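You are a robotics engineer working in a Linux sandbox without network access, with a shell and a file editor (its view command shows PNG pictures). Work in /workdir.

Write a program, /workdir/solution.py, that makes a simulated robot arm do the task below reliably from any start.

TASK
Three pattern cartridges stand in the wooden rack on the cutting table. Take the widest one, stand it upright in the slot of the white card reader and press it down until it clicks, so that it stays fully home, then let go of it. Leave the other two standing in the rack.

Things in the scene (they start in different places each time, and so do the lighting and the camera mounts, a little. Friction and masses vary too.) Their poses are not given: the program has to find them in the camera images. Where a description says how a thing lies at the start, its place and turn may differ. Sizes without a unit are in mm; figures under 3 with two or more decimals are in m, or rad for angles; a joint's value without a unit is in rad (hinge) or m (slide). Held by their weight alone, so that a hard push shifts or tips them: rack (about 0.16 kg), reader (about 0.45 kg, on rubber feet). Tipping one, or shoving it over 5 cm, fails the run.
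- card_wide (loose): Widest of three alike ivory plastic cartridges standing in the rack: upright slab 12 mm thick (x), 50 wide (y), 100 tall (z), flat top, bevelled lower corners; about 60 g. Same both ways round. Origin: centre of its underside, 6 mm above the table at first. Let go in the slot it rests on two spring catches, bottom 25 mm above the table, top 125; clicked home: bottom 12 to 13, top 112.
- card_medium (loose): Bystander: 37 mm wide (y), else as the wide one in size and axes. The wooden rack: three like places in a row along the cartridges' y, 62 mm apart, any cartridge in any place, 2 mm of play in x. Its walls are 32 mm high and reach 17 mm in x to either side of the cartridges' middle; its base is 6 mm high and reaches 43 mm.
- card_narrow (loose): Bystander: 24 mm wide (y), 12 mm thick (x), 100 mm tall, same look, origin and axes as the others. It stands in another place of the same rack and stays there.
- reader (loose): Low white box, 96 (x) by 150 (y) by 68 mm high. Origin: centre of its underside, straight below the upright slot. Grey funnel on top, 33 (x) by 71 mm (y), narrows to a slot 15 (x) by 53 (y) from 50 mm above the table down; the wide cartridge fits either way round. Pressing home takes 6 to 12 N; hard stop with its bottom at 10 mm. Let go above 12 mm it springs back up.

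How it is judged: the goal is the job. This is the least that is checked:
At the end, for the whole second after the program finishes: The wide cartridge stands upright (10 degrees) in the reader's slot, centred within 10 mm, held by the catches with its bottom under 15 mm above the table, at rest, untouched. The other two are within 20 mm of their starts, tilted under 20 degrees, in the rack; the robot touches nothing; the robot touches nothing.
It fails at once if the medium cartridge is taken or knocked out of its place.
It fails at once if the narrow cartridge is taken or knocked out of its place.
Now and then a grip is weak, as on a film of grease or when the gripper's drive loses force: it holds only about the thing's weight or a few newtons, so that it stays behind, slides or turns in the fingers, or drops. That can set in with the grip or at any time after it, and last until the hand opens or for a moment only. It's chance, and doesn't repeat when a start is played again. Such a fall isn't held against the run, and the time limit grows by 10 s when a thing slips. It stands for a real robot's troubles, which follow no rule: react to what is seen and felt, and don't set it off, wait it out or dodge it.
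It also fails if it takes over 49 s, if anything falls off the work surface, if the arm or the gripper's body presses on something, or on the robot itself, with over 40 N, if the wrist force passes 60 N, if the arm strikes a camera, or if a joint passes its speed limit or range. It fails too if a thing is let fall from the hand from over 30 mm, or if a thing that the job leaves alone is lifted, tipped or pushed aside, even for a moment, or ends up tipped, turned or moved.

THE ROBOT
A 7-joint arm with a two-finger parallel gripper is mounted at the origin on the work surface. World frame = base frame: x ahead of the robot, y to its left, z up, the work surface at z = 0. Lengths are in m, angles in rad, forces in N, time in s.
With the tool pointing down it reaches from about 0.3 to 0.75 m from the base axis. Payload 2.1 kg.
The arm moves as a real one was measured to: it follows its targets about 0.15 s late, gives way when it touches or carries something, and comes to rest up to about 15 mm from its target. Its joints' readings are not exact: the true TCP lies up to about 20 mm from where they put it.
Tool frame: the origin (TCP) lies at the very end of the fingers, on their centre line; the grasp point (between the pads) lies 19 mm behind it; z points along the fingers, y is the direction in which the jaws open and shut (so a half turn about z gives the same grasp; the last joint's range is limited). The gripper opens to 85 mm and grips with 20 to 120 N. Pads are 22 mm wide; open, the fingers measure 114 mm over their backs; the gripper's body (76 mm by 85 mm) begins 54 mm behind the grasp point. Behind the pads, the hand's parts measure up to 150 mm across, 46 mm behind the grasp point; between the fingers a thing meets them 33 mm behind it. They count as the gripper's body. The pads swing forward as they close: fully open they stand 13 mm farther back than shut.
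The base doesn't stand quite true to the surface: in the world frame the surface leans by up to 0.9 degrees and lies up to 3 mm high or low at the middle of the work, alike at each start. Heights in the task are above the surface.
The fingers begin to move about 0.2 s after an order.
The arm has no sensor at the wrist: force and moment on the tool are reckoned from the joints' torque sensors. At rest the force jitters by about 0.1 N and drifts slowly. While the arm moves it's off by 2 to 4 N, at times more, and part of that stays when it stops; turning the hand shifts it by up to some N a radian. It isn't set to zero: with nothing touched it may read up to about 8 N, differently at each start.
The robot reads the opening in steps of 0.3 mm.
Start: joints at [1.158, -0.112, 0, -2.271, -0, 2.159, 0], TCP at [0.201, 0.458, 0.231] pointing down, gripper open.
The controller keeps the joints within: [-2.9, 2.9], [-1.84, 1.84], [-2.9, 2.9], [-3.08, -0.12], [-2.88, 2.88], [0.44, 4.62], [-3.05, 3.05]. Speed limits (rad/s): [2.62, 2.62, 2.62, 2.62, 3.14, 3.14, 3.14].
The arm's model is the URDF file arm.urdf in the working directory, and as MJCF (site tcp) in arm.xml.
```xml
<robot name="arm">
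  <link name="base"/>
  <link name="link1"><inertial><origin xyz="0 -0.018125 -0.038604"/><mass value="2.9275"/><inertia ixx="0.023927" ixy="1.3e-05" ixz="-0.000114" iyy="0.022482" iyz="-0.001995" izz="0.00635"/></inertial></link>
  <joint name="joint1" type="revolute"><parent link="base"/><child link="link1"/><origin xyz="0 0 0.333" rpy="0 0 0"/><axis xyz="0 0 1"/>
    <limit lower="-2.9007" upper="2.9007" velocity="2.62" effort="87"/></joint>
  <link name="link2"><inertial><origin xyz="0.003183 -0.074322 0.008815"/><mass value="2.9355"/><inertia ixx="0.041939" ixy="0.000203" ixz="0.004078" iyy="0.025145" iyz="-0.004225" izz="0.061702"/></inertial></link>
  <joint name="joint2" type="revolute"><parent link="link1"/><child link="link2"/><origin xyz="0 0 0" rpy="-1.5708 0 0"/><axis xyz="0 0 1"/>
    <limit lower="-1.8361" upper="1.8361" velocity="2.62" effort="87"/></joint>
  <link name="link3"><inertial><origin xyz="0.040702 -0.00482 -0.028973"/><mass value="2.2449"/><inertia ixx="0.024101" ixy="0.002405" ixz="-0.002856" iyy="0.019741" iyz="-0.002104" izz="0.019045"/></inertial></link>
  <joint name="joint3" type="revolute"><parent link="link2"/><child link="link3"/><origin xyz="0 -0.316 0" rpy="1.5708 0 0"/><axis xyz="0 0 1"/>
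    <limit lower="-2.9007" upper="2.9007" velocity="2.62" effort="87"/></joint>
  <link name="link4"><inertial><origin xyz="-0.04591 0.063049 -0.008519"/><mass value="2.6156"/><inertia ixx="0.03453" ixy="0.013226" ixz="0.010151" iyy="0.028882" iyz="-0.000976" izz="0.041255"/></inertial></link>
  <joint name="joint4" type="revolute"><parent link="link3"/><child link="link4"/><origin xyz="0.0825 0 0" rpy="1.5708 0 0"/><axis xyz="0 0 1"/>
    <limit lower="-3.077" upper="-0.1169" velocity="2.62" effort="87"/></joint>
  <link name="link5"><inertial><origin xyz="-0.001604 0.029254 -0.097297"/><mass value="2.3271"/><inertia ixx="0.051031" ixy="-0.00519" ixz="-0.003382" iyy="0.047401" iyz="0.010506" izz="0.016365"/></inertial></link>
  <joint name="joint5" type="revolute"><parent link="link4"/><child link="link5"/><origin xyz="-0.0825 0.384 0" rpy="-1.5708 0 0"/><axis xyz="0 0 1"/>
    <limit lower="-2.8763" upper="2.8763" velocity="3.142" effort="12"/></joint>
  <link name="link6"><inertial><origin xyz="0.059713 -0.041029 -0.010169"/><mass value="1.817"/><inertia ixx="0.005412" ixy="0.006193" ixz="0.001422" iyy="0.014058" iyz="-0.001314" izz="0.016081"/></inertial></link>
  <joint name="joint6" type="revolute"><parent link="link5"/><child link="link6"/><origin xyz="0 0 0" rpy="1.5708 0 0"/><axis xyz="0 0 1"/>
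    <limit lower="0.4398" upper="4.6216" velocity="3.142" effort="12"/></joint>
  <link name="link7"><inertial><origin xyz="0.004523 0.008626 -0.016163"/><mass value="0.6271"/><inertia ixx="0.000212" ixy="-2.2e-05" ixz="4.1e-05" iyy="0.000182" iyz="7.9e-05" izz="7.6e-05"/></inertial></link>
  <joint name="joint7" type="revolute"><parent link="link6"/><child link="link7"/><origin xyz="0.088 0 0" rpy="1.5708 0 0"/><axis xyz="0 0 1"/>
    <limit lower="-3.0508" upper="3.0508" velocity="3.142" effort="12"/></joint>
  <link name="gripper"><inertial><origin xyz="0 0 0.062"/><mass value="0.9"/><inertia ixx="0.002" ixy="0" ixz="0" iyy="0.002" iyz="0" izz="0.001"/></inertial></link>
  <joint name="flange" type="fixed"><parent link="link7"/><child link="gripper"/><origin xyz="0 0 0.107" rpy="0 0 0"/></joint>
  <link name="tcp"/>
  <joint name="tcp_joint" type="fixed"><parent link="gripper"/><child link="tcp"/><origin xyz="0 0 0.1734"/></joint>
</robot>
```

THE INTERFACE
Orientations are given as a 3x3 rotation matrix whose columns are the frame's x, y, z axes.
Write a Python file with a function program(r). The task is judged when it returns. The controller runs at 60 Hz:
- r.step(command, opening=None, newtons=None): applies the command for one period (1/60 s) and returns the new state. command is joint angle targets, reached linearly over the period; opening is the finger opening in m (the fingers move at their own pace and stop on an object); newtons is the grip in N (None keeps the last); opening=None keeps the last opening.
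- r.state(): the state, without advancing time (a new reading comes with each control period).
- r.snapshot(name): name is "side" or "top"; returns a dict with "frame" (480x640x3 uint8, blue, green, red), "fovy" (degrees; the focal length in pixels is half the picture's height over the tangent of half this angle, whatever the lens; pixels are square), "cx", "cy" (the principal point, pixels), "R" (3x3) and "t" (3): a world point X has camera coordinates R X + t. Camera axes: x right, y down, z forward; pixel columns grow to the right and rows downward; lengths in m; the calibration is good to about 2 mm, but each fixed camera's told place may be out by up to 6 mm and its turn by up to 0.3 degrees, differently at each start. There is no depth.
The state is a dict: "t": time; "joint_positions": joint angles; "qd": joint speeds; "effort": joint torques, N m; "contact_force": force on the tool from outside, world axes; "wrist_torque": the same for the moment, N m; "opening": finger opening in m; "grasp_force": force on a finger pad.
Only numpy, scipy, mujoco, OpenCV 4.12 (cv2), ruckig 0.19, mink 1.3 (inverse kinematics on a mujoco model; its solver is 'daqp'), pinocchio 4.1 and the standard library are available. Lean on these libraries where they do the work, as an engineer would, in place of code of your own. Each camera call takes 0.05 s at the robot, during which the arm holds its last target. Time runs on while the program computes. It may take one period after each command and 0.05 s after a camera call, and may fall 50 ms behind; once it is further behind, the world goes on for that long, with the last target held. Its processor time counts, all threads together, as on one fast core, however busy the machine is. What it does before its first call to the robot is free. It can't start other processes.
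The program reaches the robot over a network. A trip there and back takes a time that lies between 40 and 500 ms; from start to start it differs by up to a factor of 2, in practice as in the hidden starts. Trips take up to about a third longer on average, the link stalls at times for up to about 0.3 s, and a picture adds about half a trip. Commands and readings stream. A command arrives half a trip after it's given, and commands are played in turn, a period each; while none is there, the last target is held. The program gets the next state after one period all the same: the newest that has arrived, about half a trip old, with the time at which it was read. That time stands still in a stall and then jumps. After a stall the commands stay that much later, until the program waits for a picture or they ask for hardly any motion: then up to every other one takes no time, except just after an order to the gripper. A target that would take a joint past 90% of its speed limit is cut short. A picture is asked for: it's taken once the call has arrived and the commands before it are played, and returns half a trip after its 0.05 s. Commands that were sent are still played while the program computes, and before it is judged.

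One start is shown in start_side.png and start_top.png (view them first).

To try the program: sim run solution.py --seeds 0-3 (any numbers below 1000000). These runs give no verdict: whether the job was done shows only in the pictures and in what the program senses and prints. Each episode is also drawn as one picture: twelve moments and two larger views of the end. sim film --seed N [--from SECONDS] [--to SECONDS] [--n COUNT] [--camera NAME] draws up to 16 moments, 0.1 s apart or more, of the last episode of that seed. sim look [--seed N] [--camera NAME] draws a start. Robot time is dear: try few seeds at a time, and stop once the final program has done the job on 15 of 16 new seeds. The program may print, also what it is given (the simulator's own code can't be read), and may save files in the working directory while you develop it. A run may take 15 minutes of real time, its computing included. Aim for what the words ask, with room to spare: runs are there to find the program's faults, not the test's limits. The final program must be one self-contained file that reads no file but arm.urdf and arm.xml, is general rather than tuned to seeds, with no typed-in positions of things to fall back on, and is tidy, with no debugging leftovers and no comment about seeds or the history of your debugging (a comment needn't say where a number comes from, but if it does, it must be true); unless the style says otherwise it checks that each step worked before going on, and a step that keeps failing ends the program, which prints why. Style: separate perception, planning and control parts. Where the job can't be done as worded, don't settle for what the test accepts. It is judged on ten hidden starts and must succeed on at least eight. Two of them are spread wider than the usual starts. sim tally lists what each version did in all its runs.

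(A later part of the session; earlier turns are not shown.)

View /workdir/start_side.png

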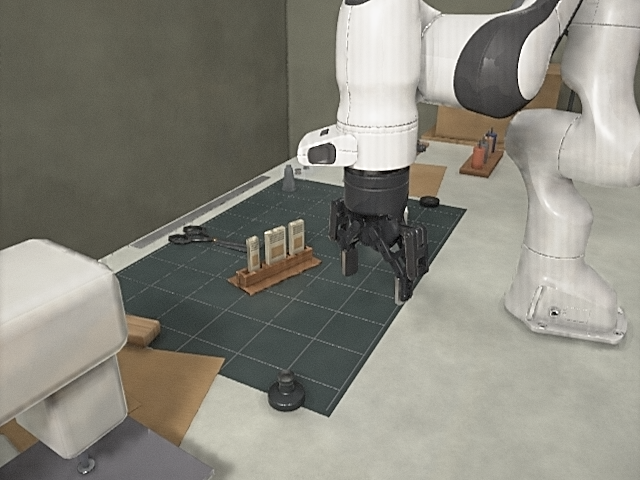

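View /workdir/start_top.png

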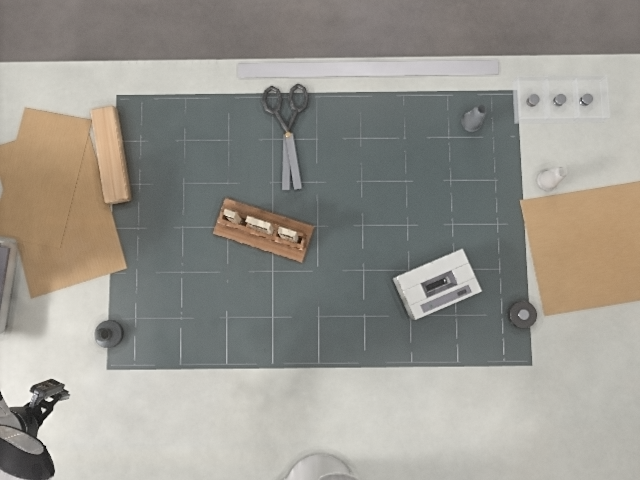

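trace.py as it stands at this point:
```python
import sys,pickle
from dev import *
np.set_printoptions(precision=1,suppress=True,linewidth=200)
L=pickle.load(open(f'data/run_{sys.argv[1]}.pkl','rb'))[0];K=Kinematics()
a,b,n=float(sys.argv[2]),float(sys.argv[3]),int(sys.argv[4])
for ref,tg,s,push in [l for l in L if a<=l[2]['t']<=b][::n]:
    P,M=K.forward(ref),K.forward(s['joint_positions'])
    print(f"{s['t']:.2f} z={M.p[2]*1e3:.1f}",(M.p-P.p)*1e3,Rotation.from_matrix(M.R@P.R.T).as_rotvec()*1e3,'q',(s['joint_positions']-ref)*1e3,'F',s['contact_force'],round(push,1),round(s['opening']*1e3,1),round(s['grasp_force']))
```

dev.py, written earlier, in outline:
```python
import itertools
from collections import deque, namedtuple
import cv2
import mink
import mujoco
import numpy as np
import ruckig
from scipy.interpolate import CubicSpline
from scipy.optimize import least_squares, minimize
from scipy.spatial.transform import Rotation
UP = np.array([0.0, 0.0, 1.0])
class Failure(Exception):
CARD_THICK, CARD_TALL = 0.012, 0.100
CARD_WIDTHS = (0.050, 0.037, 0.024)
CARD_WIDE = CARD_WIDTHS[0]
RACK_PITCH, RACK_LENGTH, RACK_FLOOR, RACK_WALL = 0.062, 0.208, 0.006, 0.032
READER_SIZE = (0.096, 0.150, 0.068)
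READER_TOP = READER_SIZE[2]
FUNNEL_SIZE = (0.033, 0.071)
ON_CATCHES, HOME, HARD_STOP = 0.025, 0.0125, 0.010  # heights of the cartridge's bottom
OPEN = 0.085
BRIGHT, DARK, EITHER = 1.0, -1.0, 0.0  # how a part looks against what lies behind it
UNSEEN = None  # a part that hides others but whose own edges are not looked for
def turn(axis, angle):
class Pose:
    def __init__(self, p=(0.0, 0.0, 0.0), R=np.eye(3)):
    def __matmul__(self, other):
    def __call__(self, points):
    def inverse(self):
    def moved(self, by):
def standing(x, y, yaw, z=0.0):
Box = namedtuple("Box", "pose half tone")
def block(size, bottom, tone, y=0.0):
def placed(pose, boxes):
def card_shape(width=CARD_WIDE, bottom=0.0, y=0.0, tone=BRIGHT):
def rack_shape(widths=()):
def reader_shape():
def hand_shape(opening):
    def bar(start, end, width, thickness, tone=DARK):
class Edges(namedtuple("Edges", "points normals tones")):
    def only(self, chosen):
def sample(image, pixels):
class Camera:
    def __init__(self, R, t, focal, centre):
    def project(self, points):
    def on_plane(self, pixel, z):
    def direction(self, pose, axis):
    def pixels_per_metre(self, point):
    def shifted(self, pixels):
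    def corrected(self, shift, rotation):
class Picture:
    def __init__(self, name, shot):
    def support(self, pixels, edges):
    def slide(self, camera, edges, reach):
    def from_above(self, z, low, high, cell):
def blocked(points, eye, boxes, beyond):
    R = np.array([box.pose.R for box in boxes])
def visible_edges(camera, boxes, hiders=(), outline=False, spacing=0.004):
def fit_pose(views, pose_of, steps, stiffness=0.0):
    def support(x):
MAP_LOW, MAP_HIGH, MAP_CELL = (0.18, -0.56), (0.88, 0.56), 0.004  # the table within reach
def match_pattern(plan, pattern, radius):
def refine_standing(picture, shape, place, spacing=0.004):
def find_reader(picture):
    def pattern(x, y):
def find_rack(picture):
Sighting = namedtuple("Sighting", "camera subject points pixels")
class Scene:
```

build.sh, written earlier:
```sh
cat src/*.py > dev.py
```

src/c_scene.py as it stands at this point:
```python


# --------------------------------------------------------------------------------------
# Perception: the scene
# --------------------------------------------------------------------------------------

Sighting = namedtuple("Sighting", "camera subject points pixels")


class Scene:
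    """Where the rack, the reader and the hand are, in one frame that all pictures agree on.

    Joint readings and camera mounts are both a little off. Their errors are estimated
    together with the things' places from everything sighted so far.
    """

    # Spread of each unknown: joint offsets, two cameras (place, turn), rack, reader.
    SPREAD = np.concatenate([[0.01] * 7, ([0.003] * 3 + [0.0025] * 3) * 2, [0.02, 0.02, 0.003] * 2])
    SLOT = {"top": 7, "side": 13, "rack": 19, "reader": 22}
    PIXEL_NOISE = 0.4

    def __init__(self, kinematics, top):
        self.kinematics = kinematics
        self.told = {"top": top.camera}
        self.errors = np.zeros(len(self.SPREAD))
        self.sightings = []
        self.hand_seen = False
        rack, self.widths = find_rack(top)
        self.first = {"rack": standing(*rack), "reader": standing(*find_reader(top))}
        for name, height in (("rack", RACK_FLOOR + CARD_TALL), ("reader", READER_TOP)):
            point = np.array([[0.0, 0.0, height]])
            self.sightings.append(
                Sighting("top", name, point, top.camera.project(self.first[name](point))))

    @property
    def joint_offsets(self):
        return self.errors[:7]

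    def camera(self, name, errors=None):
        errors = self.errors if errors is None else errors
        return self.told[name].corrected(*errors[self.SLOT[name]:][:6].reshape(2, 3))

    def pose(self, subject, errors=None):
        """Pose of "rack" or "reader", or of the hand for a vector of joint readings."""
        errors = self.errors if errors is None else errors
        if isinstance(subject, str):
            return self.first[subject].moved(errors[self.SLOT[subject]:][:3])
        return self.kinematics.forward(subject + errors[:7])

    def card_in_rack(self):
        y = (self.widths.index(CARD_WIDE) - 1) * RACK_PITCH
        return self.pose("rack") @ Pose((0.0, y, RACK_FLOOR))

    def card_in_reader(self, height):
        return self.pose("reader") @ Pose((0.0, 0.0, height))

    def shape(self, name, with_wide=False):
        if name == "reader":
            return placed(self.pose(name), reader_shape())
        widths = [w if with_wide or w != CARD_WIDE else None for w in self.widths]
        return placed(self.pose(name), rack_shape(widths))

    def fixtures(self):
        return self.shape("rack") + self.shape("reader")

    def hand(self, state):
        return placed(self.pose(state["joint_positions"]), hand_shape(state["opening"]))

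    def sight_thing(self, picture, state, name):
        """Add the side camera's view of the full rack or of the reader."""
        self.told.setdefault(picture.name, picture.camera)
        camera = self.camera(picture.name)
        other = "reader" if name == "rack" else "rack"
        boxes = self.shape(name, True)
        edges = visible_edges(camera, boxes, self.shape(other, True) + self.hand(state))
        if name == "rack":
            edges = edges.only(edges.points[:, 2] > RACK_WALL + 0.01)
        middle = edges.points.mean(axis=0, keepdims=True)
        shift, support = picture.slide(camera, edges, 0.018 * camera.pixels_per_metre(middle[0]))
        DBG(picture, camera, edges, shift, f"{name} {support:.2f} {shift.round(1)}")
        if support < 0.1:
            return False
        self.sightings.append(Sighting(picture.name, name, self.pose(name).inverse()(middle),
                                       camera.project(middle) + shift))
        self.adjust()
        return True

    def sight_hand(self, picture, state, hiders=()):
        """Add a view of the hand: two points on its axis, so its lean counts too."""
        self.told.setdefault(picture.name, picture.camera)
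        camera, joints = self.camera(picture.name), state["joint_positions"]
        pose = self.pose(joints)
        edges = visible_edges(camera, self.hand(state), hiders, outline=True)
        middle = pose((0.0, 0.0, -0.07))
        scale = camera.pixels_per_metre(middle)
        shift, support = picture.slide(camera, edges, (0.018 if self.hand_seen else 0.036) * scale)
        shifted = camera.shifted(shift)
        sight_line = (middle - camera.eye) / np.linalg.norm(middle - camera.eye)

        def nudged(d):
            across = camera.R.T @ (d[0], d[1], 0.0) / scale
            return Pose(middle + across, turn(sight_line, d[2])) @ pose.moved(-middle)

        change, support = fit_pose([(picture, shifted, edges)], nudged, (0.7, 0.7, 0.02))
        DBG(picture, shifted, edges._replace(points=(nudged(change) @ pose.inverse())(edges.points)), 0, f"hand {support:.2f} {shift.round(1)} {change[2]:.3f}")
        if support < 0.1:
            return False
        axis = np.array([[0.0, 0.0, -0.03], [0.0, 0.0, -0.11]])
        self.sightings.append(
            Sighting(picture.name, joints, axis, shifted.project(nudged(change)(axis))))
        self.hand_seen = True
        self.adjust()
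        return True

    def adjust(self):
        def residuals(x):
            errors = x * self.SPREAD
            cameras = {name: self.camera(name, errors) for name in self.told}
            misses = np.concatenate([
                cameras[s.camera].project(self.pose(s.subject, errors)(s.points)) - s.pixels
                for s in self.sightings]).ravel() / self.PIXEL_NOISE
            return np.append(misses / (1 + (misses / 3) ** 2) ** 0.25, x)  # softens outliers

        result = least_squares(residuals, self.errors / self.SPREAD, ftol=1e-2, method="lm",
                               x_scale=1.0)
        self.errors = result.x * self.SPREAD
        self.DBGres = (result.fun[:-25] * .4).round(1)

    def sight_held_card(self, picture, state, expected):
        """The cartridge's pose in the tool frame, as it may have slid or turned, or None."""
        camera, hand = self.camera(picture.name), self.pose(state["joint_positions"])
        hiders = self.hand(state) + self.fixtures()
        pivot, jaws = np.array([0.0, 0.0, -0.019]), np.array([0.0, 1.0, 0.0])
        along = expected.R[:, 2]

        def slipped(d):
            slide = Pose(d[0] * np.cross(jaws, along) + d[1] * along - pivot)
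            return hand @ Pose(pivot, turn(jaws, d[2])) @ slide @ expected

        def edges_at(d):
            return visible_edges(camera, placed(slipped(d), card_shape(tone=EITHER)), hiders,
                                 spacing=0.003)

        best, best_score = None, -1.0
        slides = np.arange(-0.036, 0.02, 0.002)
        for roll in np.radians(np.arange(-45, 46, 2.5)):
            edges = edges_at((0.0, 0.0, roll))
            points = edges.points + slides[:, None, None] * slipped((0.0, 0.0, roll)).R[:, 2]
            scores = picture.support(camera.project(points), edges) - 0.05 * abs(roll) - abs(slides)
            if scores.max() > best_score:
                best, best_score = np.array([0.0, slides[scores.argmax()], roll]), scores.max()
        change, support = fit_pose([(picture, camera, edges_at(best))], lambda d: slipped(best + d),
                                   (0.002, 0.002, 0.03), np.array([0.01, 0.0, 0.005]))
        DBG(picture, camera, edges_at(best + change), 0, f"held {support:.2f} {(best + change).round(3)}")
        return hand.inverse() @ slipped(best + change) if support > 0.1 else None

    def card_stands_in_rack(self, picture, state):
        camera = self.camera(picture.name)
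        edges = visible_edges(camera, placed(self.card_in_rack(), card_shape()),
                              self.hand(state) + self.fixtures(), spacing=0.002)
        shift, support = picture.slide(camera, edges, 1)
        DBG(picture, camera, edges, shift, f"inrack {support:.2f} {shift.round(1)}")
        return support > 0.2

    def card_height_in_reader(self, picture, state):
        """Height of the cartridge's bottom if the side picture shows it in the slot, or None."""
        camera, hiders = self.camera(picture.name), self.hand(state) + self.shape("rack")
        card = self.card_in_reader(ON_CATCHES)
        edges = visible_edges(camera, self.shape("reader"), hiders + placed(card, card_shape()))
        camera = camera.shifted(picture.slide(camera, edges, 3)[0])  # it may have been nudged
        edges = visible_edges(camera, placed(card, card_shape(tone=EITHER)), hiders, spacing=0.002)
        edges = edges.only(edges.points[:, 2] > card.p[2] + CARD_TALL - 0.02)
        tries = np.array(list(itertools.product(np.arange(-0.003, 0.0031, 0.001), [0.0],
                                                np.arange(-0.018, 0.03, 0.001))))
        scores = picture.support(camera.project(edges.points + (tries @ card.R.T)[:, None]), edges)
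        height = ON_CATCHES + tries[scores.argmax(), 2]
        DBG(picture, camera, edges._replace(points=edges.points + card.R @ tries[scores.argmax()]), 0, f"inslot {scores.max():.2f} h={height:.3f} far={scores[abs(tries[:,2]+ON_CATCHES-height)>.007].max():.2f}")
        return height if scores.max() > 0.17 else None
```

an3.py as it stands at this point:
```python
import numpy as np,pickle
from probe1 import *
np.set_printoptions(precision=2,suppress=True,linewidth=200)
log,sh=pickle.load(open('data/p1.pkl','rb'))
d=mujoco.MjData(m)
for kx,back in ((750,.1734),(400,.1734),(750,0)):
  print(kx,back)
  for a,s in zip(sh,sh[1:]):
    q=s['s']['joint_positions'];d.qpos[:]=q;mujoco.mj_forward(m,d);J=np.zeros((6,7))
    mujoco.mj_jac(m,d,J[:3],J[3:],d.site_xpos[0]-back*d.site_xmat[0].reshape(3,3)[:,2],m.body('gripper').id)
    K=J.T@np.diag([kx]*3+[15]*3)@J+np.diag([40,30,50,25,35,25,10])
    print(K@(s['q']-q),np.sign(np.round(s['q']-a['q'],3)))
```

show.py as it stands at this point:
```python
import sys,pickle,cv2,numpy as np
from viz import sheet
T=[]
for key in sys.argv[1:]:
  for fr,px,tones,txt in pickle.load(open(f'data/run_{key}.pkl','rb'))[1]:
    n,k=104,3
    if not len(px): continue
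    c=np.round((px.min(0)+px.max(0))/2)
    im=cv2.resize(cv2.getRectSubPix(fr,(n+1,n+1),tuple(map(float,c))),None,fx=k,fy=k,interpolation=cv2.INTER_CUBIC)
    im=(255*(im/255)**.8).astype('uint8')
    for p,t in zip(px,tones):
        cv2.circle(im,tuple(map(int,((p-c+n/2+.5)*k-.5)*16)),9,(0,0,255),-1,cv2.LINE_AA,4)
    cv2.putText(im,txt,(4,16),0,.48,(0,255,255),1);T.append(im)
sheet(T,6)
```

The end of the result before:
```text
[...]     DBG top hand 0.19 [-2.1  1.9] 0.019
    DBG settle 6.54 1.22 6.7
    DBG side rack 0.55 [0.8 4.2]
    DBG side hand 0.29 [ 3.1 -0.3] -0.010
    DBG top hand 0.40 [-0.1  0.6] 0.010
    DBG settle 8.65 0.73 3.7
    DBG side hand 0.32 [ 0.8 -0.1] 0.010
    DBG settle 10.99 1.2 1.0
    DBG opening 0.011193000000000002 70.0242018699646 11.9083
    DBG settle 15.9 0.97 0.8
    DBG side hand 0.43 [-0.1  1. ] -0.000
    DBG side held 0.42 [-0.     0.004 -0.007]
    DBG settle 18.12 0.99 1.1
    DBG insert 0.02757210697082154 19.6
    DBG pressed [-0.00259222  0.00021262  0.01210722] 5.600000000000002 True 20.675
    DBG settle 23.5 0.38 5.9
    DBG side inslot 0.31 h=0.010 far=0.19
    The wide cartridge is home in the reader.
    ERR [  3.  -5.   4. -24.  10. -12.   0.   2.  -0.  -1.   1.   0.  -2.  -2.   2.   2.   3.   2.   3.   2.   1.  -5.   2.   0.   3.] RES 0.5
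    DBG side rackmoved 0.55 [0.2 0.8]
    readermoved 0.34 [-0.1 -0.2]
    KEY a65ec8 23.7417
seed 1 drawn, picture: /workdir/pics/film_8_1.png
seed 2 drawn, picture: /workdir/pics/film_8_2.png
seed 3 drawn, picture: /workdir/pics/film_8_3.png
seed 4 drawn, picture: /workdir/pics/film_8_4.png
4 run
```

```bash
cd /workdir; python show.py 7c337b d6cb9e a65ec8; python trace.py 7c337b 6.8 10.2 8; python trace.py a65ec8 18 21.6 5;  python trace.py d6cb9e 10.5 12.4 6
```

View /workdir/m.png

```text
6.86 z=148.6 [ 0.5 -0.7 -0.2] [ 0.2 -3.5  1.1] q [ 0.8  0.4 -2.4 -1.4  1.2  5.1 -3.5] F [ 2.   1.4 -0.3] 0.0 85.4 0
6.99 z=148.8 [ 0.5 -0.6  2. ] [ 0.2 -3.1  0.7] q [ 0.9 -4.  -2.3  0.8  1.  -1.8 -2.9] F [ 2.4  1.3 -0.2] 0.0 85.4 0
7.12 z=148.6 [ 0.3 -0.6 11.7] [ 0.  -3.  -0.1] q [  1.2 -25.   -2.5   7.5   1.1 -29.5  -2.4] F [2.1 0.6 0.3] 0.0 85.4 0
7.27 z=143.7 [-2.6 -0.1 20.3] [ 2.   6.1 -0.9] q [  1.3 -47.1  -2.6  12.1   1.2 -65.6  -2. ] F [ 1.8 -0.8  1. ] 0.0 85.4 0
7.39 z=132.7 [-4.8  0.5 22.8] [ 3.1 10.7 -1.6] q [  1.1 -58.3  -2.4   8.7   1.6 -78.2  -1.8] F [ 1.5 -0.6  0.7] 0.0 85.4 0
7.53 z=117.6 [-4.2  0.4 21.1] [ 3.1  9.7 -2. ] q [  0.9 -56.   -2.    5.8   2.1 -72.   -1.6] F [1.  0.1 0.1] 0.0 85.4 0
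7.66 z=105.4 [-2.  0. 20.] [ 1.7  7.3 -1.5] q [  0.8 -50.8  -1.3   7.9   0.9 -66.1  -0.5] F [ 1.8 -0.7  0.1] 0.0 85.4 0
7.80 z=92.2 [-0.2 -0.1 10.1] [ 0.8  5.6 -0.6] q [  0.8 -23.4  -0.8   7.6  -0.2 -36.6   0.4] F [ 1.9 -0.1  0.8] 0.0 85.4 0
7.92 z=83.1 [-0.1 -0.2  1. ] [ 0.8  4.5 -0.7] q [ 0.5 -0.9 -0.8  4.2 -0.2 -9.6  0.4] F [ 1.  -0.8 -0.5] 0.0 85.4 0
8.05 z=81.6 [ 0.3 -0.8 -0.5] [ 0.1  1.  -1.8] q [-0.8  2.8 -0.8  2.4 -0.2 -0.6  0.4] F [ 1.9 -0.7  1.3] 0.0 85.4 0
8.19 z=82.0 [ 0.9 -1.  -0.1] [-0.4 -1.3 -1.8] q [-0.8  2.4 -0.8  2.4 -0.2  1.4  0.4] F [1.9 0.3 0.9] 0.0 85.4 0
8.33 z=83.1 [ 1.5 -1.   1. ] [-0.9 -3.5 -1.5] q [-0.8  0.1 -0.5  2.4 -0.2  1.4  0.4] F [ 1.6 -0.5 -0.1] 0.0 85.4 0
8.47 z=84.0 [ 2.  -0.8  1.9] [-1.4 -5.4 -1. ] q [-0.8 -1.9  0.   2.4 -0.2  1.4  0.4] F [ 0.4 -0.1 -0.9] 0.0 85.4 0
8.59 z=83.9 [ 2.  -0.8  1.9] [-1.4 -5.4 -0.9] q [-0.8 -1.8  0.   2.4 -0.2  1.4  0.4] F [ 0.6 -0.1 -0.8] 0.0 85.4 0
8.73 z=83.9 [ 2.  -0.8  1.8] [-1.3 -5.4 -0.9] q [-0.8 -1.8  0.   2.4 -0.2  1.4  0.4] F [ 0.4 -0.1 -0.8] 0.0 85.4 0
8.86 z=83.7 [ 1.8 -0.8  1.6] [-1.1 -4.5 -1. ] q [-0.8 -1.4  0.   2.4 -0.2  0.9  0.4] F [ 0.3 -0.  -0. ] 0.0 85.4 0
8.98 z=83.1 [ 1.3 -0.7  1.1] [-0.8 -2.8 -1. ] q [-0.8 -0.5  0.   2.3 -0.2  0.2  0.4] F [ 0.6  0.3 -0.8] 0.0 85.4 0
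9.13 z=82.2 [ 0.2 -0.4  0.1] [-0.2 -0.4 -1. ] q [-0.8  0.4  0.   0.7 -0.2  0.1  0.4] F [ 1.8 -1.2  0.1] 0.0 85.4 0
9.27 z=81.5 [-0.8 -0.2 -0.6] [ 0.2  1.4 -1. ] q [-0.8  0.4  0.  -1.2 -0.2  0.1  0.4] F [ 2.2 -0.3 -0.3] 0.0 85.4 0
9.39 z=81.5 [-0.8 -0.2 -0.6] [ 0.2  1.5 -1. ] q [-0.8  0.4  0.  -1.2 -0.2  0.1  0.4] F [ 2.1 -0.2 -0.1] 0.0 85.4 0
9.53 z=81.5 [-0.8 -0.2 -0.6] [ 0.2  1.5 -1. ] q [-0.8  0.4  0.  -1.2 -0.2  0.1  0.4] F [ 2.2 -0.3 -0.1] 0.0 85.4 0
9.67 z=81.5 [-0.8 -0.2 -0.6] [ 0.2  1.5 -1. ] q [-0.8  0.4  0.  -1.2 -0.2  0.1  0.4] F [ 2.3 -0.1  0. ] 0.0 85.4 0
9.80 z=81.5 [-0.8 -0.2 -0.6] [ 0.3  1.5 -1. ] q [-0.8  0.4  0.  -1.2 -0.2  0.1  0.4] F [ 2.  -0.2  0.3] 0.0 85.4 0
9.93 z=81.5 [-0.8 -0.1 -0.6] [ 0.2  1.5 -0.9] q [-0.7  0.4  0.  -1.2 -0.2  0.1  0.4] F [ 1.8 -0.2  0.1] 0.0 85.4 0
10.07 z=81.5 [-0.8 -0.1 -0.6] [ 0.3  1.5 -0.8] q [-0.6  0.4  0.  -1.2 -0.2  0.1  0.4] F [ 1.9 -0.4 -0.2] 0.0 85.4 0
10.20 z=81.5 [-0.8 -0.1 -0.6] [ 0.2  1.5 -0.8] q [-0.6  0.4  0.  -1.2 -0.2  0.1  0.4] F [ 2.2 -0.5 -0. ] 0.0 74.3 0
18.02 z=162.9 [ 1.  -0.1  0.8] [-2.  -3.3  0.3] q [ 0.7 -0.9 -0.2 -0.1 -0.4  3.1  0.4] F [-2.6 -0.7 -1.2] 0.0 11.2 70
18.09 z=162.5 [ 0.8 -0.3  0.5] [-1.8 -2.8 -0.1] q [ 0.3 -0.3 -0.2 -0.1 -0.4  3.1  0.5] F [-2.3 -1.  -0.9] 0.0 11.2 70
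18.18 z=162.3 [ 0.7 -0.4  0.4] [-1.7 -2.5 -0.2] q [ 0.2 -0.2 -0.2  0.  -0.4  2.7  0.5] F [-2.3 -1.2 -0.5] 0.0 11.2 70
18.26 z=162.3 [ 0.7 -0.4  2.3] [-1.7 -2.5 -0.3] q [ 0.2 -2.4 -0.2  1.6 -0.4 -0.9  0.5] F [-2.1 -1.3 -0.7] 0.0 11.2 70
18.34 z=162.3 [ 0.6 -0.4  6.1] [-1.7 -2.5 -0.3] q [ 0.2 -6.9 -0.2  4.7 -0.4 -8.5  0.6] F [-1.8 -1.4 -0.7] 0.0 11.2 70
18.43 z=161.3 [-0.1 -0.1  9.3] [-0.9 -0.7 -0.4] q [  0.2 -11.6  -0.2   6.2  -0.5 -16.8   0.6] F [-2.2 -1.3 -0.1] 0.0 11.2 70
18.50 z=158.7 [-1.7  0.7 10.9] [ 1.3  3.8 -0.5] q [  0.1 -15.5  -0.2   5.7  -0.5 -25.1   0.7] F [-2.9 -1.4  0. ] 0.0 11.2 70
18.60 z=152.9 [-3.7  1.6  9.2] [ 4.3 10.  -0.6] q [  0.1 -15.4  -0.2   3.   -0.6 -29.3   0.8] F [-3.  -1.5 -0.4] 0.0 11.2 70
18.68 z=148.4 [-3.7  1.6  8.9] [ 4.8 11.1 -0.7] q [  0.1 -14.4  -0.2   4.1  -0.6 -30.6   0.8] F [-4.2 -1.2 -0. ] 0.0 11.2 70
18.77 z=143.6 [-2.7  1.1  8.3] [ 4.   9.7 -0.7] q [  0.1 -11.5  -0.2   6.8  -0.7 -28.7   0.9] F [-3.9  0.1  1.1] 0.0 11.2 70
18.85 z=140.0 [-1.6  0.5  9. ] [ 2.8  7.4 -0.7] q [  0.1 -10.7  -0.2   9.3  -0.7 -27.9   1. ] F [-3.8 -0.5 -0.7] 0.0 11.2 70
18.93 z=137.0 [-0.8  0.2 10.1] [ 2.   5.7 -0.8] q [  0.1 -11.1  -0.2  11.2  -0.8 -28.3   1.1] F [-3.6 -0.6  1.4] 0.0 11.2 70
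19.02 z=133.1 [-1.1  0.3 10.4] [ 2.1  6.  -0.8] q [  0.1 -12.4  -0.2  10.   -0.8 -28.8   1.1] F [-2.6 -1.2 -0. ] 0.0 11.2 70
19.08 z=129.5 [-1.5  0.5 11. ] [ 2.3  6.5 -0.9] q [  0.1 -14.5  -0.2   8.5  -0.9 -29.8   1.2] F [-3.3 -0.9 -0.7] 0.0 11.2 70
19.18 z=124.5 [-1.8  0.6 10.2] [ 2.4  6.8 -0.9] q [  0.1 -14.4  -0.2   6.4  -0.9 -28.    1.3] F [-2.5  0.7 -0.5] 0.0 11.2 70
19.26 z=120.1 [-1.8  0.6 10. ] [ 2.4  6.8 -1. ] q [  0.  -14.5  -0.2   5.8  -1.  -27.5   1.4] F [-3.4 -1.1 -0.2] 0.0 11.2 70
19.35 z=115.5 [-1.8  0.5  9.6] [ 2.3  6.8 -1. ] q [  0.  -14.   -0.2   5.5  -1.  -26.6   1.5] F [-3.6 -0.8  0.9] 0.0 11.2 70
19.43 z=111.8 [-1.7  0.5  9.5] [ 2.3  6.8 -1.1] q [  0.  -13.9  -0.2   5.5  -1.1 -26.5   1.5] F [-3.1 -1.   0.6] 0.0 11.2 70
19.52 z=107.2 [-1.7  0.5  6.5] [ 2.3  6.9 -1.1] q [  0.   -9.4  -0.2   4.4  -1.1 -21.    1.5] F [-2.4  0.4  0.6] 0.0 11.2 70
19.60 z=103.2 [-1.6  0.4  2.5] [ 2.3  7.  -1.1] q [  0.   -3.5  -0.2   3.3  -1.1 -14.1   1.6] F [-3.3  0.3 -0.5] 0.0 11.2 70
19.68 z=101.0 [-1.5  0.5  0.7] [ 2.5  7.3 -0.9] q [  0.1  -0.4  -0.2   3.4  -1.1 -11.4   1.6] F [-2.8  0.2  2.5] 0.0 11.2 70
19.77 z=101.0 [-1.5  0.5  3. ] [ 2.4  7.3 -1. ] q [  0.1  -3.9  -0.2   4.   -1.2 -15.5   1.6] F [-3.5  0.5  2.4] 0.0 11.2 70
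19.85 z=101.0 [-1.6  0.5  7. ] [ 2.4  7.3 -1.1] q [  0.1 -10.1  -0.2   5.1  -1.2 -22.7   1.7] F [-3.7  0.4  2.3] 0.0 11.2 70
19.93 z=100.9 [-1.6  0.5 11.1] [ 2.4  7.2 -1.1] q [  0.1 -16.3  -0.2   6.2  -1.3 -30.    1.8] F [-4.2  1.1  3.6] 0.0 11.2 70
20.02 z=100.0 [-1.4  0.3 13.5] [ 1.8  6.2 -1.2] q [  0.1 -20.   -0.2   6.3  -1.3 -32.7   1.8] F [-3.3  0.2  4.1] 0.0 11.2 70
20.10 z=98.2 [-1.   0.1 12.7] [ 0.9  4.4 -1.2] q [  0.1 -18.9  -0.2   5.4  -1.3 -28.6   1.8] F [-4.   0.5  6.9] 0.0 11.2 71
20.18 z=95.5 [-0.7  0.  10. ] [ 0.4  3.3 -1.2] q [  0.  -14.9  -0.2   4.2  -1.3 -22.2   1.8] F [-3.4  0.6  4.9] 0.2 11.2 70
20.26 z=92.4 [-0.7  0.1  6.9] [ 0.7  3.7 -1. ] q [  0.1  -9.9  -0.1   3.9  -1.3 -17.5   1.8] F [-2.4 -0.6  4.8] 1.2 11.2 71
20.35 z=91.3 [-0.8  0.1  5.8] [ 1.   4.3 -1. ] q [  0.1  -8.2  -0.1   3.9  -1.3 -16.4   1.8] F [-1.7 -1.   4.4] 2.2 11.2 70
20.42 z=91.3 [-0.8  0.1  5.8] [ 1.   4.4 -1. ] q [  0.1  -8.1  -0.1   3.9  -1.3 -16.4   1.8] F [-1.6 -0.7  5. ] 3.0 11.2 70
20.52 z=90.9 [-0.9  0.2  5.4] [ 1.2  4.8 -1. ] q [  0.1  -7.6  -0.1   3.9  -1.3 -16.4   1.8] F [-1.4 -0.8  6.1] 3.8 11.2 71
20.59 z=89.8 [-1.2  0.4  4.3] [ 1.9  6.3 -1. ] q [  0.1  -6.   -0.1   3.9  -1.3 -16.4   1.8] F [-1.9 -1.8  5.2] 4.6 11.2 70
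20.68 z=87.6 [-1.9  0.7  2.1] [ 3.2  8.9 -1. ] q [  0.1  -2.6  -0.1   4.   -1.3 -16.1   1.8] F [-3.6  1.2 20.3] 5.6 11.2 74
20.76 z=87.7 [-1.7  0.7  2.2] [ 3.   8.5 -0.9] q [  0.2  -2.6  -0.1   4.2  -1.3 -15.8   1.8] F [-4.7  0.3 11.1] 4.0 11.2 71
20.84 z=87.7 [-1.7  0.7  2.2] [ 3.   8.5 -0.9] q [  0.2  -2.6  -0.1   4.2  -1.3 -15.8   1.8] F [-4.6  0.1 10.9] 2.0 11.2 71
20.93 z=87.7 [-1.7  0.7  2.2] [ 3.   8.5 -0.9] q [  0.2  -2.6  -0.1   4.2  -1.3 -15.8   1.8] F [-4.8  0.1 10.6] 0.0 11.2 71
21.01 z=87.8 [-0.9  0.3  1.4] [ 1.6  4.5 -0.5] q [ 0.1 -1.7 -0.   2.3 -0.7 -8.8  1. ] F [-4.8 -0.2  6.6] 0.0 11.2 71
21.09 z=88.1 [ 0.2 -0.1  0.4] [-0.3 -0.6  0. ] q [ 0.  -0.5  0.   0.1  0.   0.  -0. ] F [-5.8 -0.1  5.1] 0.0 11.2 71
21.18 z=89.2 [ 0.9 -0.4  1.5] [-1.2 -2.5  0. ] q [ 0.  -1.2  0.   1.6  0.   0.  -0. ] F [-5.1 -0.2  4.4] 0.0 11.2 71
21.26 z=90.4 [ 1.7 -0.8  2.8] [-2.2 -4.6  0. ] q [-0.  -2.2 -0.   2.9  0.   0.  -0. ] F [-4.7  0.2 -0.4] 0.0 11.2 70
21.34 z=90.4 [ 1.7 -0.8  2.7] [-2.2 -4.5  0. ] q [ 0.  -2.2  0.   2.8  0.  -0.   0. ] F [-4.7 -0.4  1.2] 0.0 11.2 70
21.42 z=90.3 [ 1.6 -0.7  2.6] [-2.1 -4.3  0.1] q [ 0.  -2.   0.   2.7 -0.   0.  -0. ] F [-3.9 -0.7 -0.9] 0.0 19.4 0
21.51 z=90.1 [ 1.5 -0.7  2.4] [-1.9 -4.   0.1] q [ 0.  -1.7  0.   2.7 -0.   0.  -0. ] F [-3.8 -0.5 -0.7] 0.0 33.0 0
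21.59 z=90.0 [ 1.5 -0.7  2.4] [-1.9 -4.   0.1] q [ 0.  -1.7  0.   2.7 -0.   0.   0. ] F [-4.  -0.2 -0.2] 0.0 45.6 0
10.50 z=80.1 [ 0.2  0.4 -0.6] [ 0.2 -0.6  0.5] q [-0.8  1.2  1.5 -0.4  0.1  2.1  0.1] F [ 1.8 -0.3  1.1] 0.0 32.2 0
10.60 z=80.1 [ 0.2  0.4 -0.6] [ 0.2 -0.6  0.5] q [-0.8  1.2  1.5 -0.4  0.1  2.1  0.1] F [ 1.8 -0.2  0.9] 0.0 16.1 0
10.70 z=80.4 [ 0.4  0.3 -0.3] [-0.  -1.1  0.4] q [-0.8  0.7  1.5 -0.3  0.1  2.1  0.1] F [ 1.8 -0.3 -0.9] 0.0 11.2 69
10.80 z=80.3 [ 0.2  0.4 -0.4] [ 0.1 -0.8  0.4] q [-0.8  0.8  1.5 -0.6  0.1  2.1  0.1] F [ 2.  -0.3  0.5] 0.0 11.2 69
10.90 z=80.3 [ 0.2  0.4 -1.4] [ 0.1 -0.8  0.5] q [-0.8  2.9  1.5 -0.9  0.1  4.4  0.1] F [ 1.9 -0.3 -0.5] 0.0 11.7 21
10.99 z=80.2 [ 0.1  0.5 -6.6] [ 0.4 -0.6  0.6] q [-0.8 14.2  1.5 -2.2  0.1 16.8  0.1] F [ 1.8 -0.   0.2] 0.0 12.0 4
11.08 z=80.3 [  0.3   0.5 -17.4] [ 0.6 -0.9  1. ] q [-0.8 37.6  1.5 -5.3  0.1 43.5  0.1] F [ 2.   0.1 -0.3] 0.0 12.0 4
11.20 z=82.4 [  0.7   0.5 -29.8] [ 0.8 -1.5  1.3] q [-0.8 63.5  1.4 -9.9  0.1 74.5  0.1] F [ 1.4  0.3 -2. ] 0.0 12.0 3
11.31 z=89.1 [  1.7   0.2 -38.2] [ 0.6 -2.6  1.5] q [ -0.8  80.6   1.3 -13.6   0.1  96.4   0.1] F [ 1.1 -0.4 -3.1] 0.0 12.0 3
11.38 z=95.2 [  2.2   0.1 -47.2] [ 0.6 -3.   1.8] q [ -0.8  96.6   1.2 -20.4   0.1 119.6   0.1] F [ 0.7 -0.  -2.7] 0.0 12.0 3
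11.50 z=109.7 [  3.   -0.4 -47.8] [ 0.5 -3.2  1.8] q [ -0.8  95.2   1.1 -23.5   0.1 121.6   0.1] F [ 0.8  0.2 -2.8] 0.0 11.7 4
11.60 z=126.2 [  3.4  -0.7 -43.9] [-0.1 -4.2  1.5] q [ -0.8  84.3   0.9 -25.6   0.1 113.9   0.1] F [ 0.9  0.5 -1.6] 0.0 1.4 0
11.70 z=143.4 [  2.6  -0.6 -26.6] [-0.9 -4.9  0.8] q [ -0.8  49.7   0.8 -18.    0.1  72.7   0.1] F [ 0.2 -0.5 -2.4] 0.0 0.0 0
11.80 z=159.5 [  0.9  -0.2 -10.5] [-1.4 -4.9  0.2] q [ -0.8  17.    0.7 -11.4   0.1  33.4   0.1] F [ 1.6  0.  -2.2] 0.0 0.0 0
11.90 z=171.2 [ 0.6 -0.2  1.2] [ -4.1 -11.3  -0.1] q [-0.8 -7.5  0.7 -9.2  0.1 13.8  0.1] F [ 1.4  0.8 -1.1] 0.0 0.0 0
11.99 z=173.7 [ 0.6 -0.2  3.6] [ -5.  -13.4  -0.1] q [ -0.8 -12.7   0.7  -9.2   0.1  10.8   0.1] F [ 2.6  0.6 -1.1] 0.0 8.5 0
12.11 z=171.5 [-0.7  0.3  1.5] [-3.3 -9.2 -0.1] q [ -0.8 -10.5   0.7 -11.5   0.1  10.8   0.1] F [ 2.4  0.2 -0.2] 0.0 25.7 0
12.20 z=170.4 [-1.2  0.5  0.4] [-2.5 -7.2 -0.1] q [ -0.8  -8.7   0.7 -11.9   0.1  10.8   0.1] F [2.1 0.4 0.1] 0.0 39.6 0
12.29 z=170.2 [-1.2  0.5  0.2] [-2.4 -6.9 -0.1] q [ -0.8  -8.4   0.7 -11.9   0.1  10.8   0.1] F [2.2 0.1 0.3] 0.0 53.2 0
12.39 z=170.2 [-1.2  0.5  0.2] [-2.4 -6.9 -0.1] q [ -0.8  -8.4   0.7 -11.9   0.1  10.8   0.1] F [ 2.1 -0.1  0.4] 0.0 67.7 0
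```

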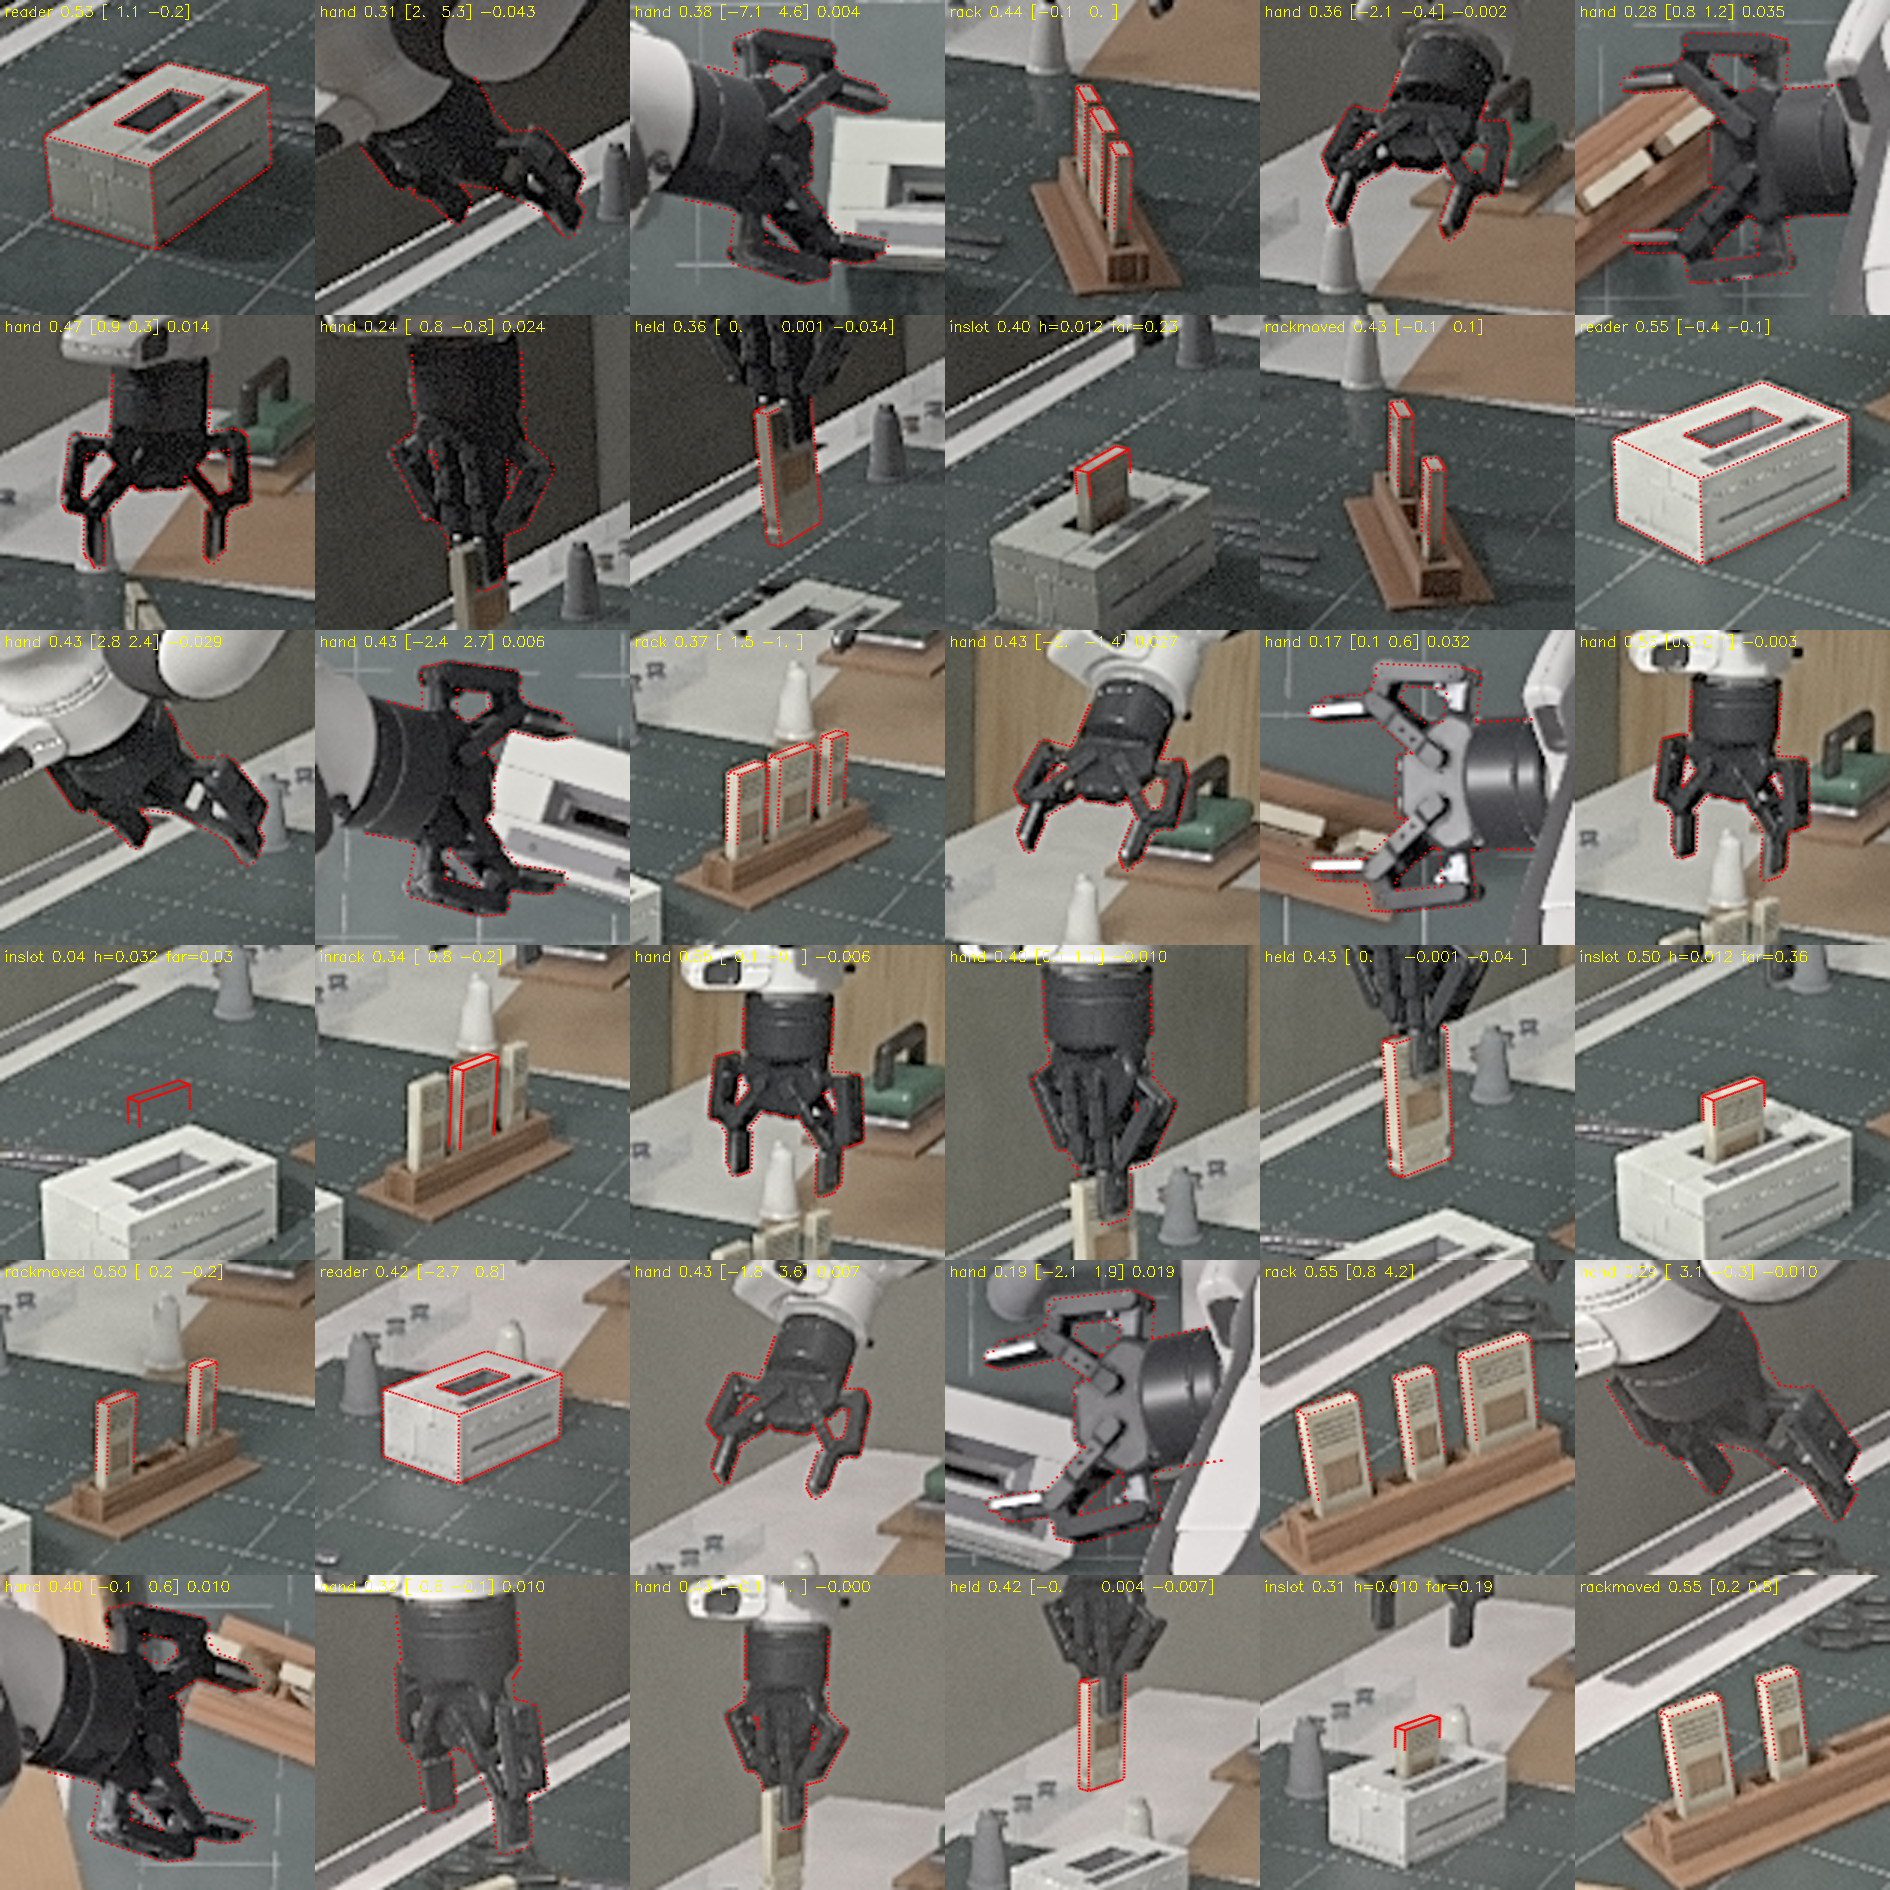

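```bash
cd /workdir; python - <<'E'
s=open('src/c_scene.py').read()
s=s.replace('''        axis = np.array([[0.0, 0.0, -0.03], [0.0, 0.0, -0.11]])
        self.sightings.append(
            Sighting(picture.name, joints, axis, shifted.project(nudged(change)(axis))))''','''        self.sightings.append(Sighting(picture.name, joints, self.HAND_MARKS,
                                       shifted.project(nudged(change)(self.HAND_MARKS))))''')
s=s.replace("    PIXEL_NOISE = 0.4\n","    PIXEL_NOISE = 0.4\n    HAND_MARKS = np.array([[0.0, -0.055, -0.05], [0.0, 0.055, -0.05], [0.0, 0.0, -0.12]])\n")
s=s.replace("two points on its axis, so its lean counts too","three points on it, so that its turn counts too")
open('src/c_scene.py','w').write(s)
E
sh build.sh; cat > replay.py <<'E'
from dev import *
import dev,pickle,sys
np.set_printoptions(suppress=True,linewidth=200)
K=Kinematics()
if len(sys.argv)==1:
    log,sh=pickle.load(open('data/p1.pkl','rb'));S=Scene(K,Picture('top',sh[0]['top']))
    S.sight_thing(Picture('side',sh[7]['side']),sh[7]['s'],'reader');S.sight_thing(Picture('side',sh[7]['side']),sh[7]['s'],'rack')
    for k,n in [(2,'top'),(8,'top')]+[(k,'side') for k in range(1,13)]+[(2,'top'),(8,'top')]+[(k,'side') for k in range(1,13)]:
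        S.sight_hand(Picture(n,sh[k][n]),sh[k]['s'])
    print((S.errors*1e3).round())
for key in sys.argv[1:]:
    raw=pickle.load(open(f'data/run_{key}.pkl','rb'))[2];P=[(Picture(n,x),s) for n,x,s in raw];S=Scene(K,P[0][0])
    for i,n in ((1,'reader'),(3,'rack')):
        S.sight_thing(*P[i],n);S.sight_hand(*P[i]);S.sight_hand(*P[i+1])
    S.sight_hand(*P[5],S.fixtures())
    p,s=[x for x in P if .008<x[1]['opening']<.014][-1]
    g=TOP_GRASP.inverse();S.sight_hand(p,s,placed(S.pose(s['joint_positions'])@g,card_shape()));S.sight_held_card(p,s,g)
    print((S.errors*1e3).round(),S.DBGres)
E
python replay.py; python replay.py 7c337b 1961d3 d6cb9e a65ec8 | grep -v "DBG r"
```

```text
DBG rack [0.4471 0.2428 0.0504] (0.05, 0.024, 0.037) 0.92 0.5 0.25 [0.    0.001 0.002]
DBG reader [ 0.5224 -0.0619  0.177 ] 0.84 0.65
DBG side reader 0.51 [2.2 2.7]
DBG side rack 0.41 [0.8 2.5]
DBG top hand 0.38 [-1.1  4.8] 0.021
DBG top hand 0.18 [-2.5 -1.4] -0.004
DBG side hand 0.37 [0.3 0.3] -0.003
DBG side hand 0.41 [0.2 0. ] -0.011
DBG side hand 0.34 [-0.3 -0.8] -0.001
DBG side hand 0.41 [-0.1  1.3] -0.006
DBG side hand 0.40 [-0.5  0. ] 0.007
DBG side hand 0.39 [ 0.2 -0.1] -0.005
DBG side hand 0.50 [-0.2  0.1] -0.004
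DBG side hand 0.46 [-0.5 -0.3] -0.003
DBG side hand 0.37 [ 0.1 -0.1] -0.007
DBG side hand 0.49 [ 0.3 -1.3] -0.026
DBG side hand 0.56 [-0.1 -0.9] -0.001
DBG side hand 0.36 [0.  0.4] -0.001
DBG top hand 0.39 [-0. -0.] 0.002
DBG top hand 0.18 [0.1 0. ] 0.000
DBG side hand 0.37 [0. 0.] -0.002
DBG side hand 0.41 [0. 0.] -0.001
DBG side hand 0.35 [-0.2 -0.1] -0.003
DBG side hand 0.41 [0.1 0.6] -0.005
DBG side hand 0.40 [-0.2  0. ] 0.006
DBG side hand 0.39 [ 0.3 -0. ] -0.004
DBG side hand 0.50 [0.  0.3] -0.003
DBG side hand 0.46 [-0.3 -0. ] -0.004
DBG side hand 0.36 [-0.1 -0. ] -0.005
DBG side hand 0.49 [ 0.2 -1.2] -0.023
DBG side hand 0.56 [-0.1 -0.9] -0.002
DBG side hand 0.36 [0.  0.4] -0.002
[  2.   3.   6.  -7.  21. -14.  -3.  -3.  -1.  -1.   1.  -2.  -3.   1.   2.   3.   2.   4.   2.  -5.  -2.  -3.  -5.  -2.   1.]
DBG side reader 0.53 [ 1.1 -0.2]
DBG side hand 0.31 [2.3 5.4] -0.045
DBG top hand 0.39 [-6.1  3.8] 0.010
DBG side rack 0.44 [-0.1  0.2]
DBG side hand 0.35 [-0.8 -0.1] 0.003
DBG top hand 0.28 [0.2 0.5] 0.030
DBG side hand 0.47 [0.4 0.3] 0.008
DBG side hand 0.24 [0.5 0.2] 0.024
DBG side held 0.35 [ 0.     0.002 -0.043]
[  7.  -3.   7. -21.  23.  -7.   0.   1.  -3.  -0.   3.   0.  -1.  -0.   0.   1.  -0.   1.   1.   1.  -6.  -0.   1.  -6.  -1.] [ 0.1  0.2  0.   0.1 -0.1 -0.1 -0.1  0.7 -0.1 -0.   0.2 -0.4 -0.   0.2  0.1 -0.2  0.   0.1 -0.2 -0.   0.1  0.1  0.4 -0.1  0.5  0.   0.3  0.  -0.3 -0.  -0.1 -0.3 -0.1 -0.1 -0.2  0.1 -0.3 -0.   0.3
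 -0.5  0.1  0.4 -0.5 -0. ]
DBG side reader 0.56 [-1.2  1.1]
DBG side hand 0.48 [-0.8  2.8] -0.018
DBG top hand 0.39 [0. 0.] 0.021
DBG side rack 0.40 [-0.2  1.5]
DBG side hand 0.41 [0.4 1.1] -0.015
DBG top hand 0.41 [-0.6 -0.5] 0.012
DBG side hand 0.44 [-0.4 -0.4] -0.003
DBG side hand 0.50 [-0.3  0.5] 0.001
DBG side held 0.40 [ 0.    -0.001 -0.014]
[  5.  13.   4.   5.  16. -12.  -1.  -1.  -0.  -1.  -0.  -0.  -2.  -1.  -1.   3.  -1.   0.   3.  -2.   1.  -2.  -1.   0.  -1.] [-0.1 -0.1 -0.  -0.1  0.1 -0.  -0.1  0.5  0.1  0.3 -0.3  0.3  0.1 -0.  -0.1  0.  -0.  -0.1  0.1 -0.1 -0.2 -0.1 -0.  -0.4 -0.1 -0.4  0.2  0.1 -0.2  0.   0.   0.1 -0.   0.3  0.1  0.1  0.2  0.2  0.1
 -0.2  0.1 -0.1  0.1 -0.2]
DBG side reader 0.55 [-0.4 -0.1]
DBG side hand 0.43 [2.9 2.6] -0.029
DBG top hand 0.43 [-1.7  2.2] 0.012
DBG side rack 0.37 [ 1.6 -0.9]
DBG side hand 0.43 [-1.6 -1.2] 0.023
DBG top hand 0.17 [-0.   0.5] 0.034
DBG side hand 0.53 [0.1 0. ] -0.006
DBG side hand 0.41 [0.1 1.1] -0.014
DBG side held 0.43 [ 0.    -0.001 -0.045]
[  1.  -1.   4. -13.  22. -11.  -0.   0.   0.   1.  -0.  -2.   1.  -2.  -3.   0.  -4.   2.   1.  -2.   0.   1.  -1.   1.  -2.] [ 0.1  0.3  0.   0.1 -0.1 -0.1  0.2  0.5  0.5  0.3  0.2 -0.  -0.2 -0.2 -0.  -0.   0.1 -0.2 -0.5  0.   0.2 -0.1  0.2  0.5 -0.   0.1  0.7  0.3 -0.8  0.3 -0.  -0.6 -0.1  0.2 -0.1  0.2 -0.1  0.2 -0.2
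 -0.4 -0.2 -0.8  0.1 -0.6]
DBG side reader 0.42 [-2.7  0.8]
DBG side hand 0.43 [-1.6  3.5] 0.006
DBG top hand 0.19 [-2.9  2. ] 0.015
DBG side rack 0.55 [0.4 4.3]
DBG side hand 0.30 [3.3 0.1] -0.026
DBG top hand 0.42 [-0.3  0.3] 0.004
DBG side hand 0.32 [0.4 0.2] 0.007
DBG side hand 0.43 [-0.4  0.7] 0.000
DBG side held 0.42 [ 0.     0.004 -0.012]
[ -0.  -5.   8. -25.  14. -10.   0.   2.  -1.   0.   1.   0.  -3.  -2.   2.   2.   3.   1.   4.   2.   1.  -6.   2.  -1.   2.] [-0.   0.2  0.  -0.  -0.   0.1  0.3 -0.3  0.   0.3 -0.   0.3  0.2  0.2 -0.6 -0.   0.2 -0.3 -0.1 -0.3 -0.3  0.4  0.2  0.1  0.3 -0.   0.1  0.  -0.  -0.1 -0.   0.  -0.1 -0.2 -0.2  0.1 -0.4  0.   0.1
 -0.3  0.1 -0.3  0.2 -0.3]
```

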